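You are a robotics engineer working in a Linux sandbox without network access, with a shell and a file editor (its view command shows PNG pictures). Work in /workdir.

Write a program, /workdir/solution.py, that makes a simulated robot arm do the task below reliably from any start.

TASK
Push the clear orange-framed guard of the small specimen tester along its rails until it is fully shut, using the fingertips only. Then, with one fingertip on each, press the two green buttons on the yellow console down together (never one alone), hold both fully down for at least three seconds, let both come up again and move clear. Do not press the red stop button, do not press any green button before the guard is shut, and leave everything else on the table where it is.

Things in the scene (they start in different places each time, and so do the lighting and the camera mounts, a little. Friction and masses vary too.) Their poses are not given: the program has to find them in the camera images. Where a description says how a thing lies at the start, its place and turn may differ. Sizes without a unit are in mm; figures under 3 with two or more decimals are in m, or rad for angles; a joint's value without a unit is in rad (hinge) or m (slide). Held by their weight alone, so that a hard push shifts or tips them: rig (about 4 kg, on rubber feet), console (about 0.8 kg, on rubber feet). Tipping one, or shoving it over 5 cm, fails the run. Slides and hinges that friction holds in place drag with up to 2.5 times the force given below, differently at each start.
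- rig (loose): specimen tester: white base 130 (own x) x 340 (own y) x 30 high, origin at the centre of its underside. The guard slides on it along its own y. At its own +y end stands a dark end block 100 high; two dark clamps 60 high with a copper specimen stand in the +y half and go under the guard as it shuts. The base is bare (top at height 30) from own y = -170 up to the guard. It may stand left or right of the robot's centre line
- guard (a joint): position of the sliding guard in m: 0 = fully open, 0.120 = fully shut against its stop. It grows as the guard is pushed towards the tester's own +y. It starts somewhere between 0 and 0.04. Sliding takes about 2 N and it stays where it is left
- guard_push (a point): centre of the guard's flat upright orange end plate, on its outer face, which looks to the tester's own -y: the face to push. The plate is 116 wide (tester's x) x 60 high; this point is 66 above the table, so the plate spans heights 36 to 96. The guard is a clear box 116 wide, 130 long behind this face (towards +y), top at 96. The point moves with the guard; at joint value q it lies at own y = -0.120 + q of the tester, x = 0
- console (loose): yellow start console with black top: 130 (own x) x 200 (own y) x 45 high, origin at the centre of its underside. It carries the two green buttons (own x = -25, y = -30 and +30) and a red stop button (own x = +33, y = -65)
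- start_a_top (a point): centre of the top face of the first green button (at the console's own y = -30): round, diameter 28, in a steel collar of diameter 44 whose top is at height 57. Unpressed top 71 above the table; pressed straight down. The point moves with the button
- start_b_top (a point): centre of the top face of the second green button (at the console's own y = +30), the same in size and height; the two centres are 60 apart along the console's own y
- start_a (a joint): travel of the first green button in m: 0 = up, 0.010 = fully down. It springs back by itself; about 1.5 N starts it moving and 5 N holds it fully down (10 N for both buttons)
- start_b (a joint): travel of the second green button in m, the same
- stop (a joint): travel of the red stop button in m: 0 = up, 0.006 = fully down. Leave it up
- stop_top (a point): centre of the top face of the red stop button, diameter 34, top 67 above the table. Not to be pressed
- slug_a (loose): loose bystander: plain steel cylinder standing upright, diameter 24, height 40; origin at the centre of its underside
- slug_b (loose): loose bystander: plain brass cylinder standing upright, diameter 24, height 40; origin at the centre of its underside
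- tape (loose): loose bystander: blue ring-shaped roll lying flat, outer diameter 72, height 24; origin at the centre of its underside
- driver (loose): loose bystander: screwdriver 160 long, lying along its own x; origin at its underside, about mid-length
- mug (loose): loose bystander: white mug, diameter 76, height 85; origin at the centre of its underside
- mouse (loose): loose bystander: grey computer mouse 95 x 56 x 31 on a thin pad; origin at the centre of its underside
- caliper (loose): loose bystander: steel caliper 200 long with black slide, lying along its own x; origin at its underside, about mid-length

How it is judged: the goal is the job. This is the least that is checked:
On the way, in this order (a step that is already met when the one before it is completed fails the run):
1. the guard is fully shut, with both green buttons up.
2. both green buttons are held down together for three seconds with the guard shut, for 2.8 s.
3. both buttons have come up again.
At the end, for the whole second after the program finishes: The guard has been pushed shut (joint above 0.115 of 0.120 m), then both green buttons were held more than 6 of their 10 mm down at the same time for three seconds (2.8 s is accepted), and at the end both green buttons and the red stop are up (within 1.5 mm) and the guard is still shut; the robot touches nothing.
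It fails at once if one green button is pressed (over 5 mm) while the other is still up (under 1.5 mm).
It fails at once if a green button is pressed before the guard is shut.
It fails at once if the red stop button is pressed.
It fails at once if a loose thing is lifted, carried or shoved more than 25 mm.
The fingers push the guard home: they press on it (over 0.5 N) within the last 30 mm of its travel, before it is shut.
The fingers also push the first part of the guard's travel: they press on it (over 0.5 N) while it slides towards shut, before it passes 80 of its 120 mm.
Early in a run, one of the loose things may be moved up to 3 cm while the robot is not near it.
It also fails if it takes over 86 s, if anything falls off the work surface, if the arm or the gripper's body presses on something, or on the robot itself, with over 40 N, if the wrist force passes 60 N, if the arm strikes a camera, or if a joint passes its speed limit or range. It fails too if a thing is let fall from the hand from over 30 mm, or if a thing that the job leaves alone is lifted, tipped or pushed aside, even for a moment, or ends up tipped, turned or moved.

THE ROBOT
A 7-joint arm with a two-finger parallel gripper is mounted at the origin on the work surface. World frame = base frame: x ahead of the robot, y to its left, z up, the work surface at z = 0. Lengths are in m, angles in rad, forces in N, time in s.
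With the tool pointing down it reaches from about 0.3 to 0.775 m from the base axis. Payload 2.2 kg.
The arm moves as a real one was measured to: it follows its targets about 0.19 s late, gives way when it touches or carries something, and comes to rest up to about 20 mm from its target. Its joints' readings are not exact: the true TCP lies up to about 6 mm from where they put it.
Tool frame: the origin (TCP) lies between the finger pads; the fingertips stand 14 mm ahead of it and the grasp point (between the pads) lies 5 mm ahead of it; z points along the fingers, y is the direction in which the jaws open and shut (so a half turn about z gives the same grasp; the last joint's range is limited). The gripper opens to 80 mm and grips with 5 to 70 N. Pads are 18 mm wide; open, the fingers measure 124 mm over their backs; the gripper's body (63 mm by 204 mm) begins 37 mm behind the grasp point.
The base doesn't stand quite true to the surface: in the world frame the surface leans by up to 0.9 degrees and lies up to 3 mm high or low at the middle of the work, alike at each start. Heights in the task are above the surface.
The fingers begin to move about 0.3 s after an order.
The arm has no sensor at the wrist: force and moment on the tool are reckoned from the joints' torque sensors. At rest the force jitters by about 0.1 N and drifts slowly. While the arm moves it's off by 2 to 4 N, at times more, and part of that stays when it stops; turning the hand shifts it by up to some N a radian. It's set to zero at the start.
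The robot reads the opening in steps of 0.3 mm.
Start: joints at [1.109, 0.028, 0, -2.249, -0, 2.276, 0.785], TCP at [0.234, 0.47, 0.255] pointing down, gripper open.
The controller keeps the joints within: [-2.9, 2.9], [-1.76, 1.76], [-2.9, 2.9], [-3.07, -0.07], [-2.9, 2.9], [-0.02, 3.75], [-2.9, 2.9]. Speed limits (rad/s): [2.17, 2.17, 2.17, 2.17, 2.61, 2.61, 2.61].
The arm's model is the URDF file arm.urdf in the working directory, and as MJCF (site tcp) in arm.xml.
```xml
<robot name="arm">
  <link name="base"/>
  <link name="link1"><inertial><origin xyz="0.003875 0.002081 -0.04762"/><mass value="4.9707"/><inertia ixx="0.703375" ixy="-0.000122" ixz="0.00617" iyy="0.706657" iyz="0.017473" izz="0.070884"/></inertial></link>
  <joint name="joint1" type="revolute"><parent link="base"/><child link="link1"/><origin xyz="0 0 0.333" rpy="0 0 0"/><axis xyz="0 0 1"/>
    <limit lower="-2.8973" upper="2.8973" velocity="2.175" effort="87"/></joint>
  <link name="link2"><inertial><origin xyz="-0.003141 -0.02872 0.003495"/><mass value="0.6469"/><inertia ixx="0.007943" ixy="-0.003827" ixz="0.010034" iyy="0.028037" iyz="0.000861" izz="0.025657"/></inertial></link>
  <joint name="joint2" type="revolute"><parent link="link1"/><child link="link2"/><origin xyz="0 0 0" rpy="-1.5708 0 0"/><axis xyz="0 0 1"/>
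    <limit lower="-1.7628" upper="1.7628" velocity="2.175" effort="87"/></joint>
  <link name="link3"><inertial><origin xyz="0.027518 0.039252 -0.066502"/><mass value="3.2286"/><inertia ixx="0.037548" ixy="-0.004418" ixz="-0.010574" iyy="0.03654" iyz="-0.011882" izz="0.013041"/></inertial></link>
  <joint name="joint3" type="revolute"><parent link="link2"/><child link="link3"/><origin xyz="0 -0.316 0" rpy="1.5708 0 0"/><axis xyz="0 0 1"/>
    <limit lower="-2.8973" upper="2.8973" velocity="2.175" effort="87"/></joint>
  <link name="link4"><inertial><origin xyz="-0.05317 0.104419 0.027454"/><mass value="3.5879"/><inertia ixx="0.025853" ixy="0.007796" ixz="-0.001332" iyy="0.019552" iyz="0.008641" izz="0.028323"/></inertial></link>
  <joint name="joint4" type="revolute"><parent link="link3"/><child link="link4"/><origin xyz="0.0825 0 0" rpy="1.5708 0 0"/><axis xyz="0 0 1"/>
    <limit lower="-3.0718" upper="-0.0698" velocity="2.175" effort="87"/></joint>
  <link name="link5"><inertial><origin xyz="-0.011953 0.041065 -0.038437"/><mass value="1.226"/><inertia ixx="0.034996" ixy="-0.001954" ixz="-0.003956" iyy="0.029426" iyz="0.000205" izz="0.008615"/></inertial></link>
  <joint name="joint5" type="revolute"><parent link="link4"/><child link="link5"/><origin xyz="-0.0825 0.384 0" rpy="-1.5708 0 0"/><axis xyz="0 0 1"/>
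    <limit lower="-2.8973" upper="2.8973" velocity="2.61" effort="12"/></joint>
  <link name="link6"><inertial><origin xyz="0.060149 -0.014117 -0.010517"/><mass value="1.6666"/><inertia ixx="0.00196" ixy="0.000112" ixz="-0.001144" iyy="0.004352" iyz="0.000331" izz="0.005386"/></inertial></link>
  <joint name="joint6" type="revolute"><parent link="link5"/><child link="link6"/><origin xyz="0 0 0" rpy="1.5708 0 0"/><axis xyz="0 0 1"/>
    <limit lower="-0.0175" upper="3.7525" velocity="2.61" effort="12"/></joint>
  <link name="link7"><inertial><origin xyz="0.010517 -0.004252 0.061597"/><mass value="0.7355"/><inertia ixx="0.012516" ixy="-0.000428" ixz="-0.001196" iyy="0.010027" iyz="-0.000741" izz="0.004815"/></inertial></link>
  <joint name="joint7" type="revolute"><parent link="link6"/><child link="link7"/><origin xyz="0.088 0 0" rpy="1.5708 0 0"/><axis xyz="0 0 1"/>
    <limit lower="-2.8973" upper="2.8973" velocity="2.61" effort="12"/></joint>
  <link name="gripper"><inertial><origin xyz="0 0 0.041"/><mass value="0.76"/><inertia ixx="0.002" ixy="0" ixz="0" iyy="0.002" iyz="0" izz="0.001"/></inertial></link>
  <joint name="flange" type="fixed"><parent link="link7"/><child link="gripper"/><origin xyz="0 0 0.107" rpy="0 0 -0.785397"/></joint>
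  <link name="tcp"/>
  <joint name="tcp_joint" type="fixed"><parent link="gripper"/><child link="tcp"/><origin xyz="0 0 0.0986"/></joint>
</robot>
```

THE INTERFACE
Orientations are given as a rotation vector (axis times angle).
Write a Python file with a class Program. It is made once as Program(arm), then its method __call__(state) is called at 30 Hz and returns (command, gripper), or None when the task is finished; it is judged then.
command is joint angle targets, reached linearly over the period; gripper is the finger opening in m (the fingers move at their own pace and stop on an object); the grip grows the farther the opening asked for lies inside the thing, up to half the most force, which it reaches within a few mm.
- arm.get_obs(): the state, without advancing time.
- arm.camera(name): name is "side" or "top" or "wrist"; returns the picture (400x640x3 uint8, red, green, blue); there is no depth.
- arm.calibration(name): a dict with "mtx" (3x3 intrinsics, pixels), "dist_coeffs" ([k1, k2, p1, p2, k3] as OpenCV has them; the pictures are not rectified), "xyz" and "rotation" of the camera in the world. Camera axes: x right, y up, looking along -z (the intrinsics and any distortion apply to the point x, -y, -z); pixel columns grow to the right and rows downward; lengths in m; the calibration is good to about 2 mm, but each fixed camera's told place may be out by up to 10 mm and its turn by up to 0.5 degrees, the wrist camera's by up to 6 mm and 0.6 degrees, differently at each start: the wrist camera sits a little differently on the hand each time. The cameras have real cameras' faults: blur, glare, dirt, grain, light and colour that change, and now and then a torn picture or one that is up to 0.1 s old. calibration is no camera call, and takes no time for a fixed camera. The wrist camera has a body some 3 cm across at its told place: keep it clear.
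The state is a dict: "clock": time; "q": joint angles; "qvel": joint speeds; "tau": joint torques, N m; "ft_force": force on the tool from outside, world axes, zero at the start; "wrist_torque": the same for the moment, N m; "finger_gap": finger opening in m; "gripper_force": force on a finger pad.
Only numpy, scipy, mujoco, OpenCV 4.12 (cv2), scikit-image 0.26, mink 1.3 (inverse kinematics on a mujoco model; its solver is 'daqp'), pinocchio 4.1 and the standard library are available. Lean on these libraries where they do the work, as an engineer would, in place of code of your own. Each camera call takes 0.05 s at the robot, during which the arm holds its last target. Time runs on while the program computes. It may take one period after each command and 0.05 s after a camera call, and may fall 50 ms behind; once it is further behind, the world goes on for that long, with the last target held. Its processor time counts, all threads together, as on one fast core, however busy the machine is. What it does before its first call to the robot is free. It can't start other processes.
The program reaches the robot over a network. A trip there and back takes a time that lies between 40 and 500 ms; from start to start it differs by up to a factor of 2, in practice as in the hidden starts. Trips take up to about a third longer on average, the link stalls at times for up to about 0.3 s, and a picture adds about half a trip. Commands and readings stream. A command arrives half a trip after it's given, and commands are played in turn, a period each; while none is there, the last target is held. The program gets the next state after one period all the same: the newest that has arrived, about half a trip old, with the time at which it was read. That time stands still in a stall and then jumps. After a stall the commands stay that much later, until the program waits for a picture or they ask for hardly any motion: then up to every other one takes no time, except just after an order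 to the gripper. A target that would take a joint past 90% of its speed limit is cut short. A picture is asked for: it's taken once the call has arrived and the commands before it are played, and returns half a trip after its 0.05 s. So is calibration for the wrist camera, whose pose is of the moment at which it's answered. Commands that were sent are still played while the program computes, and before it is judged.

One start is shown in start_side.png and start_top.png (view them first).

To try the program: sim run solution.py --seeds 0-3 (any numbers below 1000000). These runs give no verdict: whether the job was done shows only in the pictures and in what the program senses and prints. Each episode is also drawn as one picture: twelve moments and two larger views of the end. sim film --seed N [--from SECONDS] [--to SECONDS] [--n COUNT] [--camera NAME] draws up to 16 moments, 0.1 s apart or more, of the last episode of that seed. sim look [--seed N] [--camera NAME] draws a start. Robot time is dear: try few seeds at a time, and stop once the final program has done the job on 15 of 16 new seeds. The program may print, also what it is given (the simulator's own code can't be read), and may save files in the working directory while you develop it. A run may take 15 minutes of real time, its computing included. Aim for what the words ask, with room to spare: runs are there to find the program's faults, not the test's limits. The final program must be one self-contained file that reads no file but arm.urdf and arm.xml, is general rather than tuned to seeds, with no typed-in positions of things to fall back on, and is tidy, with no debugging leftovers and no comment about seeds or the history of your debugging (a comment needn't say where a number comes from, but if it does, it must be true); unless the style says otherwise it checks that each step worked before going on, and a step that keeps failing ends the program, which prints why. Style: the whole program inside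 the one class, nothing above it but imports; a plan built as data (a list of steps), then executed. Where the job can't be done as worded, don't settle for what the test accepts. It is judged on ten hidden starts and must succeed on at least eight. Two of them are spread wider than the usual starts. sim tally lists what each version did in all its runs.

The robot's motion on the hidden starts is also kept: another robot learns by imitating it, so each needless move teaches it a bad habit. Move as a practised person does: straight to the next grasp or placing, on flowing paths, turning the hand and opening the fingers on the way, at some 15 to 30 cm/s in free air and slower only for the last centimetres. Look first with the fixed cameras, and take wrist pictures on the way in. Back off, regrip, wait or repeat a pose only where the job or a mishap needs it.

View /workdir/start_side.png

View /workdir/start_top.png

```bash
cd /workdir; ls -la; cat arm.xml; sim --help; nproc
```

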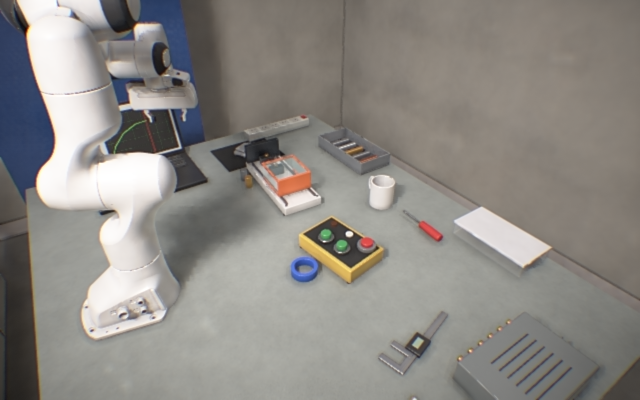

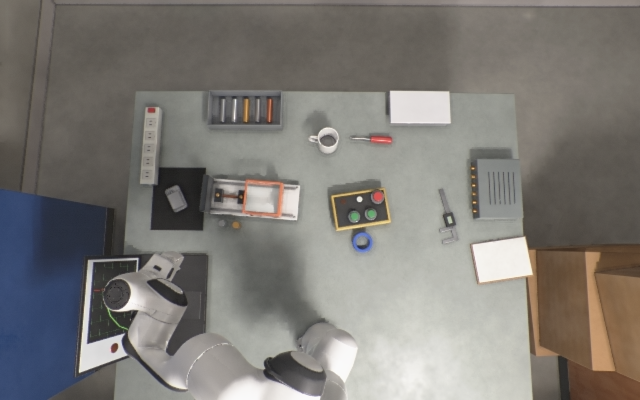

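```text
total 540
drwxr-xr-x  3 agent agent   4096 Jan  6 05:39 .
drwxr-xr-x 23 root  root    4096 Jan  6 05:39 ..
-rw-r--r--  1 agent agent   3571 Jan  1  1970 arm.urdf
-rw-r--r--  1 agent agent   2540 Jan  1  1970 arm.xml
drwxr-xr-x  2 agent agent   4096 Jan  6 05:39 pics
-rw-r--r--  1 agent agent 255466 Jan  1  1970 start_side.png
-rw-r--r--  1 agent agent 270675 Jan  1  1970 start_top.png
<mujoco model="arm">
  <compiler angle="radian" eulerseq="XYZ"/>
  <worldbody>
    <body name="link1" pos="0 0 0.333" euler="0 0 0">
      <joint name="joint1" axis="0 0 1" range="-2.8973 2.8973" armature="0.161"/>
      <inertial pos="0.003875 0.002081 -0.04762" mass="4.9707" fullinertia="0.703375 0.706657 0.070884 -0.000122 0.00617 0.017473"/>
      <body name="link2" pos="0 0 0" euler="-1.5708 0 0">
        <joint name="joint2" axis="0 0 1" range="-1.7628 1.7628" armature="0.236"/>
        <inertial pos="-0.003141 -0.02872 0.003495" mass="0.6469" fullinertia="0.007943 0.028037 0.025657 -0.003827 0.010034 0.000861"/>
        <body name="link3" pos="0 -0.316 0" euler="1.5708 0 0">
          <joint name="joint3" axis="0 0 1" range="-2.8973 2.8973" armature="0.154"/>
          <inertial pos="0.027518 0.039252 -0.066502" mass="3.2286" fullinertia="0.037548 0.03654 0.013041 -0.004418 -0.010574 -0.011882"/>
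          <body name="link4" pos="0.0825 0 0" euler="1.5708 0 0">
            <joint name="joint4" axis="0 0 1" range="-3.0718 -0.0698" armature="0.104"/>
            <inertial pos="-0.05317 0.104419 0.027454" mass="3.5879" fullinertia="0.025853 0.019552 0.028323 0.007796 -0.001332 0.008641"/>
            <body name="link5" pos="-0.0825 0.384 0" euler="-1.5708 0 0">
              <joint name="joint5" axis="0 0 1" range="-2.8973 2.8973" armature="0.0567"/>
              <inertial pos="-0.011953 0.041065 -0.038437" mass="1.226" fullinertia="0.034996 0.029426 0.008615 -0.001954 -0.003956 0.000205"/>
              <body name="link6" pos="0 0 0" euler="1.5708 0 0">
                <joint name="joint6" axis="0 0 1" range="-0.0175 3.7525" armature="0.0485"/>
                <inertial pos="0.060149 -0.014117 -0.010517" mass="1.6666" fullinertia="0.00196 0.004352 0.005386 0.000112 -0.001144 0.000331"/>
                <body name="link7" pos="0.088 0 0" euler="1.5708 0 0">
                  <joint name="joint7" axis="0 0 1" range="-2.8973 2.8973" armature="0.033"/>
                  <inertial pos="0.010517 -0.004252 0.061597" mass="0.7355" fullinertia="0.012516 0.010027 0.004815 -0.000428 -0.001196 -0.000741"/>
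                  <body name="gripper" pos="0 0 0.107" euler="0 0 -0.785397">
                    <inertial pos="0 0 0.041" mass="0.76" diaginertia="0.002 0.002 0.001"/>
                    <site name="tcp" pos="0 0 0.0986"/>
                  </body>
                </body>
              </body>
            </body>
          </body>
        </body>
      </body>
    </body>
  </worldbody>
</mujoco>usage: sim [-h] {run,look,film,tally} ...

positional arguments:
  {run,look,film,tally}

options:
  -h, --help            show this help message and exit
4
```

```bash
cd /workdir; sim run --help; sim look --help; sim film --help; ls pics; for s in 1 2 3 4 5 6; do sim look --seed $s --camera top; done; ls pics
```

```text
usage: sim run [-h] [--seeds SEEDS] [--film] program

positional arguments:
  program

options:
  -h, --help     show this help message and exit
  --seeds SEEDS
  --film
usage: sim look [-h] [--seed SEED] [--camera CAMERA]

options:
  -h, --help       show this help message and exit
  --seed SEED
  --camera CAMERA
usage: sim film [-h] [--seed SEED] [--from START] [--to STOP] [--n N]
                [--camera CAMERA]

options:
  -h, --help       show this help message and exit
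  --seed SEED
  --from START
  --to STOP
  --n N
  --camera CAMERA
picture: /workdir/pics/look_1.png
picture: /workdir/pics/look_2.png
picture: /workdir/pics/look_3.png
picture: /workdir/pics/look_4.png
picture: /workdir/pics/look_5.png
picture: /workdir/pics/look_6.png
look_1.png
look_2.png
look_3.png
look_4.png
look_5.png
look_6.png
```

```bash
cd /workdir; python -c "
import cv2,numpy as np
im=[cv2.imread(f'pics/look_{i}.png') for i in range(1,7)]
print(im[0].shape)
cv2.imwrite('m.png',np.vstack([np.hstack(im[i:i+2]) for i in (0,2,4)]))"
```

View /workdir/m.png

```text
(400, 640, 3)
```

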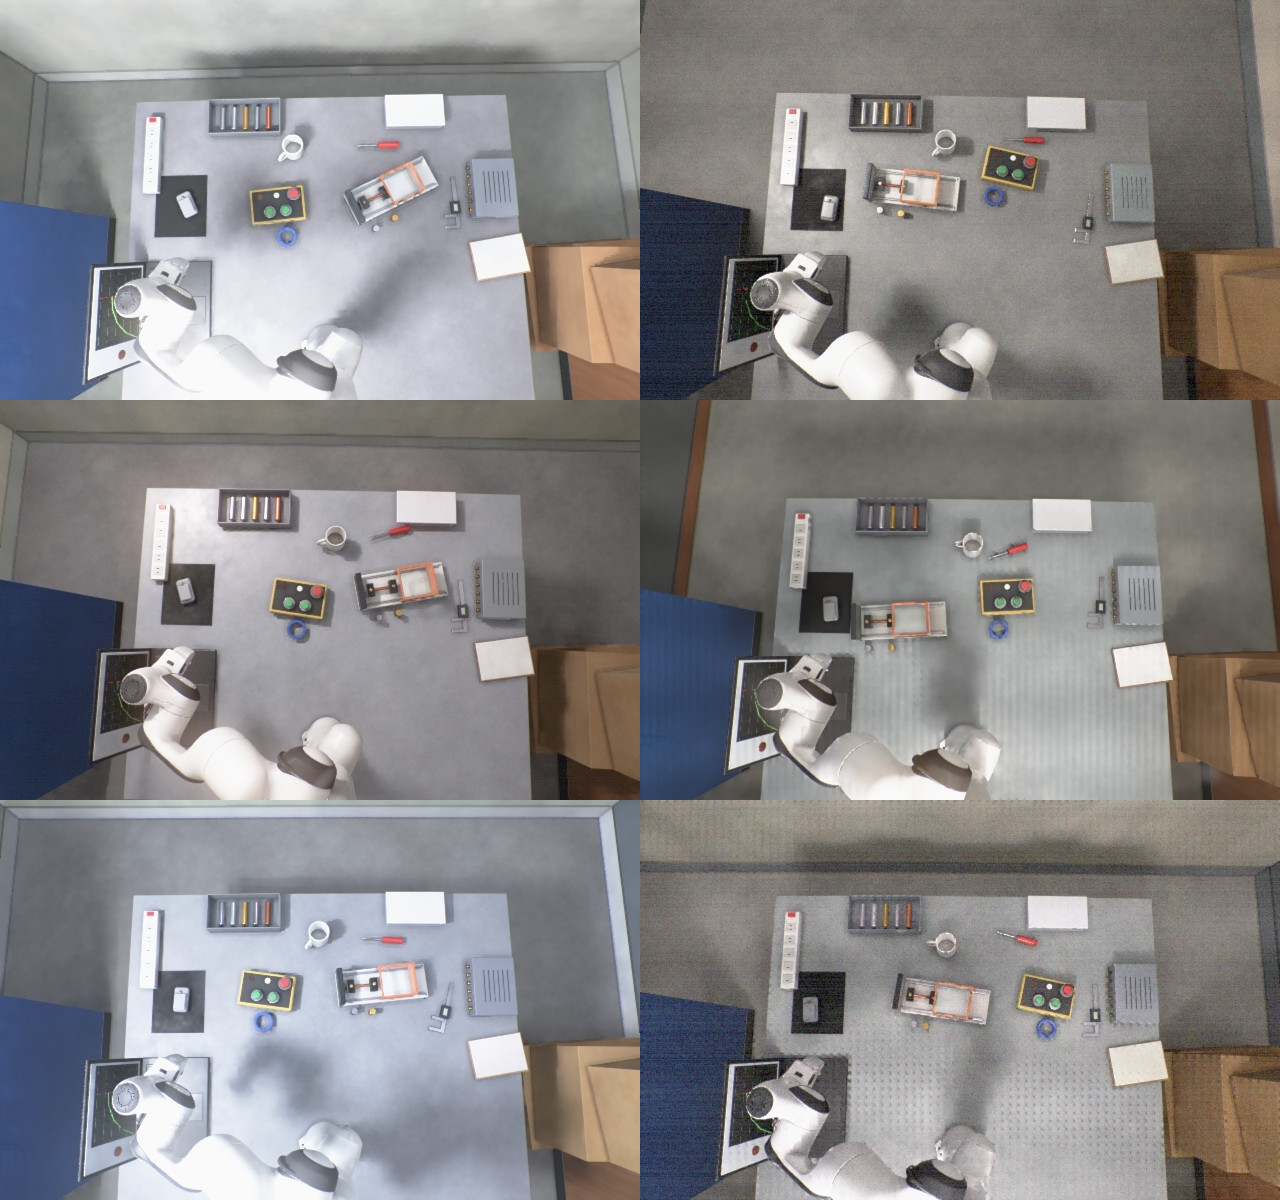

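```bash
cd /workdir; mkdir -p data; cat > probe0.py <<'E'
import numpy as np, pickle, time, os
class Program:
    def __init__(s, arm):
        s.arm=arm
    def __call__(s, st):
        d={'st':st}
        for c in ('top','side','wrist'):
            t0=s.arm.get_obs()['clock']
            d[c]=(s.arm.camera(c), s.arm.calibration(c))
            print(c,t0,s.arm.get_obs()['clock'],d[c][1])
        print(st)
        pickle.dump(d,open('data/p0_%d.pkl'%(time.time()*1000),'wb'))
        return None
E
time sim run probe0.py --seeds 0-3; ls data pics
```

```text
seed 0: ran (2.72 s)
  peaks (forces smoothed over 0.04 s; joint_speed as a share of its limit): {'wrist_N': 0.04, 'joint_speed': 0.0}
  printed:
    top 0.0 0.2667 {'mtx': array([[362.55      ,   0.        , 317.875     ],
           [  0.        , 362.05      , 199.63333333],
           [  0.        ,   0.        ,   1.        ]]), 'dist_coeffs': array([-0.05533,  0.06123, -0.00026,  0.00124, -0.02078]), 'xyz': array([0.35914876, 0.03690604, 1.35603479]), 'rotation': array([ 0.08794863, -0.11228632, -1.57765416])}
    side 0.2667 0.675 {'mtx': array([[392.58,   0.  , 317.79],
           [  0.  , 392.03, 199.69],
           [  0.  ,   0.  ,   1.  ]]), 'dist_coeffs': array([-0.05533,  0.06123, -0.00026,  0.00124, -0.02078]), 'xyz': array([-0.02241732, -0.77244191,  0.71302017]), 'rotation': array([ 0.94428116, -0.30112091, -0.54188721])}
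    wrist 0.675 1.3083 {'mtx': array([[485. ,   0. , 310.5],
           [  0. , 485. , 179. ],
           [  0. ,   0. ,   1. ]]), 'dist_coeffs': array([ 0.16, -0.22,  0.  ,  0.  ,  0.  ]), 'xyz': array([0.27900591, 0.53218744, 0.33039021]), 'rotation': array([-0.35135377,  0.08313199, -0.45811173])}
    {'clock': 0.0, 'q': array([ 1.10889829e+00,  3.31237263e-02,  1.03531369e-04, -2.24806451e+00,
           -3.06866236e-06,  2.27635960e+00,  7.85403336e-01]), 'qvel': array([-0.00087577, -0.00097636, -0.00098331, -0.00024343,  0.00026051,
            0.00123994,  0.00011192]), 'tau': array([  0.11701344, -29.88720284,   0.19200743,  21.43830331,
             0.47510718,   2.45563915,  -0.04970282]), 'ft_force': array([0., 0., 0.]), 'wrist_torque': array([-0.00223334, -0.00144461, -0.0033593 ]), 'gripper_force': 0.0, 'finger_gap': 0.080367}
seed 1: ran (2.45 s)
  peaks (forces smoothed over 0.04 s; joint_speed as a share of its limit): {'wrist_N': 0.04, 'joint_speed': 0.0}
  printed:
    top 0.0 0.2333 {'mtx': array([[362.55      ,   0.        , 317.875     ],
           [  0.        , 362.05      , 199.63333333],
           [  0.        ,   0.        ,   1.        ]]), 'dist_coeffs': array([-0.05533,  0.06123, -0.00026,  0.00124, -0.02078]), 'xyz': array([0.33582074, 0.04892282, 1.37442531]), 'rotation': array([ 0.0984885 , -0.11357241, -1.58781541])}
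    side 0.2333 0.5583 {'mtx': array([[392.58,   0.  , 317.79],
           [  0.  , 392.03, 199.69],
           [  0.  ,   0.  ,   1.  ]]), 'dist_coeffs': array([-0.05533,  0.06123, -0.00026,  0.00124, -0.02078]), 'xyz': array([-0.02308536, -0.75797238,  0.72879845]), 'rotation': array([ 0.93646025, -0.28344378, -0.5757505 ])}
    wrist 0.5583 1.0667 {'mtx': array([[485. ,   0. , 310.5],
           [  0. , 485. , 179. ],
           [  0. ,   0. ,   1. ]]), 'dist_coeffs': array([ 0.16, -0.22,  0.  ,  0.  ,  0.  ]), 'xyz': array([0.27900629, 0.53218783, 0.33039529]), 'rotation': array([-0.35135378,  0.08313202, -0.45811215])}
    {'clock': 0.0, 'q': array([ 1.10890049e+00,  3.31257484e-02,  1.00454392e-04, -2.24806670e+00,
           -2.44539021e-06,  2.27636543e+00,  7.85398975e-01]), 'qvel': array([-0.00075505, -0.00066979,  0.00059165,  0.00047072,  0.00036413,
            0.00061333,  0.00034842]), 'tau': array([  0.12124755, -29.85569709,   0.20715339,  21.47580738,
             0.5031721 ,   2.46773957,  -0.05019611]), 'ft_force': array([0., 0., 0.]), 'wrist_torque': array([ 0.00331499, -0.00758455,  0.00224397]), 'gripper_force': 0.0, 'finger_gap': 0.080367}
seed 2: ran (2.22 s)
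  peaks (forces smoothed over 0.04 s; joint_speed as a share of its limit): {'wrist_N': 0.04, 'joint_speed': 0.0}
  printed:
    top 0.0 0.1833 {'mtx': array([[362.55      ,   0.        , 317.875     ],
           [  0.        , 362.05      , 199.63333333],
           [  0.        ,   0.        ,   1.        ]]), 'dist_coeffs': array([-0.05533,  0.06123, -0.00026,  0.00124, -0.02078]), 'xyz': array([0.3506026 , 0.06363845, 1.38556161]), 'rotation': array([ 0.07597587, -0.13197302, -1.55424294])}
    side 0.1833 0.4417 {'mtx': array([[392.58,   0.  , 317.79],
           [  0.  , 392.03, 199.69],
           [  0.  ,   0.  ,   1.  ]]), 'dist_coeffs': array([-0.05533,  0.06123, -0.00026,  0.00124, -0.02078]), 'xyz': array([-0.02490744, -0.75212011,  0.75163017]), 'rotation': array([ 0.91428165, -0.31141063, -0.56543693])}
    wrist 0.4417 0.85 {'mtx': array([[485. ,   0. , 310.5],
           [  0. , 485. , 179. ],
           [  0. ,   0. ,   1. ]]), 'dist_coeffs': array([ 0.16, -0.22,  0.  ,  0.  ,  0.  ]), 'xyz': array([0.27900098, 0.53218467, 0.33040001]), 'rotation': array([-0.35135369,  0.08313177, -0.4581121 ])}
    {'clock': 0.0, 'q': array([ 1.10890346e+00,  3.31258239e-02,  1.01873439e-04, -2.24806471e+00,
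           -4.84586683e-06,  2.27636720e+00,  7.85400445e-01]), 'qvel': array([ 4.64330572e-04, -3.40423814e-04,  1.95068315e-04, -8.45244349e-04,
            2.62226211e-04,  1.92124672e-04,  9.32456488e-05]), 'tau': array([  0.11644507, -29.88461579,   0.16006556,  21.43795965,
             0.48373851,   2.4577774 ,  -0.08378127]), 'ft_force': array([0., 0., 0.]), 'wrist_torque': array([ 0.00083487,  0.00435557, -0.00237221]), 'gripper_force': 0.0, 'finger_gap': 0.080367}
seed 3: ran (2.29 s)
  peaks (forces smoothed over 0.04 s; joint_speed as a share of its limit): {'wrist_N': 0.04, 'joint_speed': 0.0}
  printed:
    top 0.0 0.1917 {'mtx': array([[362.55      ,   0.        , 317.875     ],
           [  0.        , 362.05      , 199.63333333],
           [  0.        ,   0.        ,   1.        ]]), 'dist_coeffs': array([-0.05533,  0.06123, -0.00026,  0.00124, -0.02078]), 'xyz': array([0.36421682, 0.04786056, 1.38361177]), 'rotation': array([ 0.07516283, -0.08853142, -1.54527891])}
    side 0.1917 0.475 {'mtx': array([[392.58,   0.  , 317.79],
           [  0.  , 392.03, 199.69],
           [  0.  ,   0.  ,   1.  ]]), 'dist_coeffs': array([-0.05533,  0.06123, -0.00026,  0.00124, -0.02078]), 'xyz': array([-0.04295837, -0.7447202 ,  0.71523842]), 'rotation': array([ 0.93661701, -0.31968672, -0.55659295])}
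    wrist 0.475 0.925 {'mtx': array([[485. ,   0. , 310.5],
           [  0. , 485. , 179. ],
           [  0. ,   0. ,   1. ]]), 'dist_coeffs': array([ 0.16, -0.22,  0.  ,  0.  ,  0.  ]), 'xyz': array([0.27900409, 0.5321865 , 0.33039378]), 'rotation': array([-0.35135384,  0.08313186, -0.45811179])}
    {'clock': 0.0, 'q': array([ 1.10890132e+00,  3.31254269e-02,  9.96697306e-05, -2.24806497e+00,
            5.24148484e-07,  2.27636427e+00,  7.85401141e-01]), 'qvel': array([ 3.34293369e-05, -1.77500951e-04, -4.62548388e-04, -6.53041236e-04,
           -1.37713736e-04, -5.15549720e-04, -1.44063063e-05]), 'tau': array([  0.14843162, -29.87116175,   0.17651436,  21.40918694,
             0.48291942,   2.47606413,  -0.04362073]), 'ft_force': array([0., 0., 0.]), 'wrist_torque': array([-0.00220627, -0.00306712, -0.00469016]), 'gripper_force': 0.0, 'finger_gap': 0.080367}
4 run
data:
p0_1799213994978.pkl
p0_1799213994995.pkl
p0_1799213995065.pkl
p0_1799213996116.pkl

pics:
look_1.png
look_2.png
look_3.png
look_4.png
look_5.png
look_6.png

real	0m4.958s
user	0m0.015s
sys	0m0.014s
```

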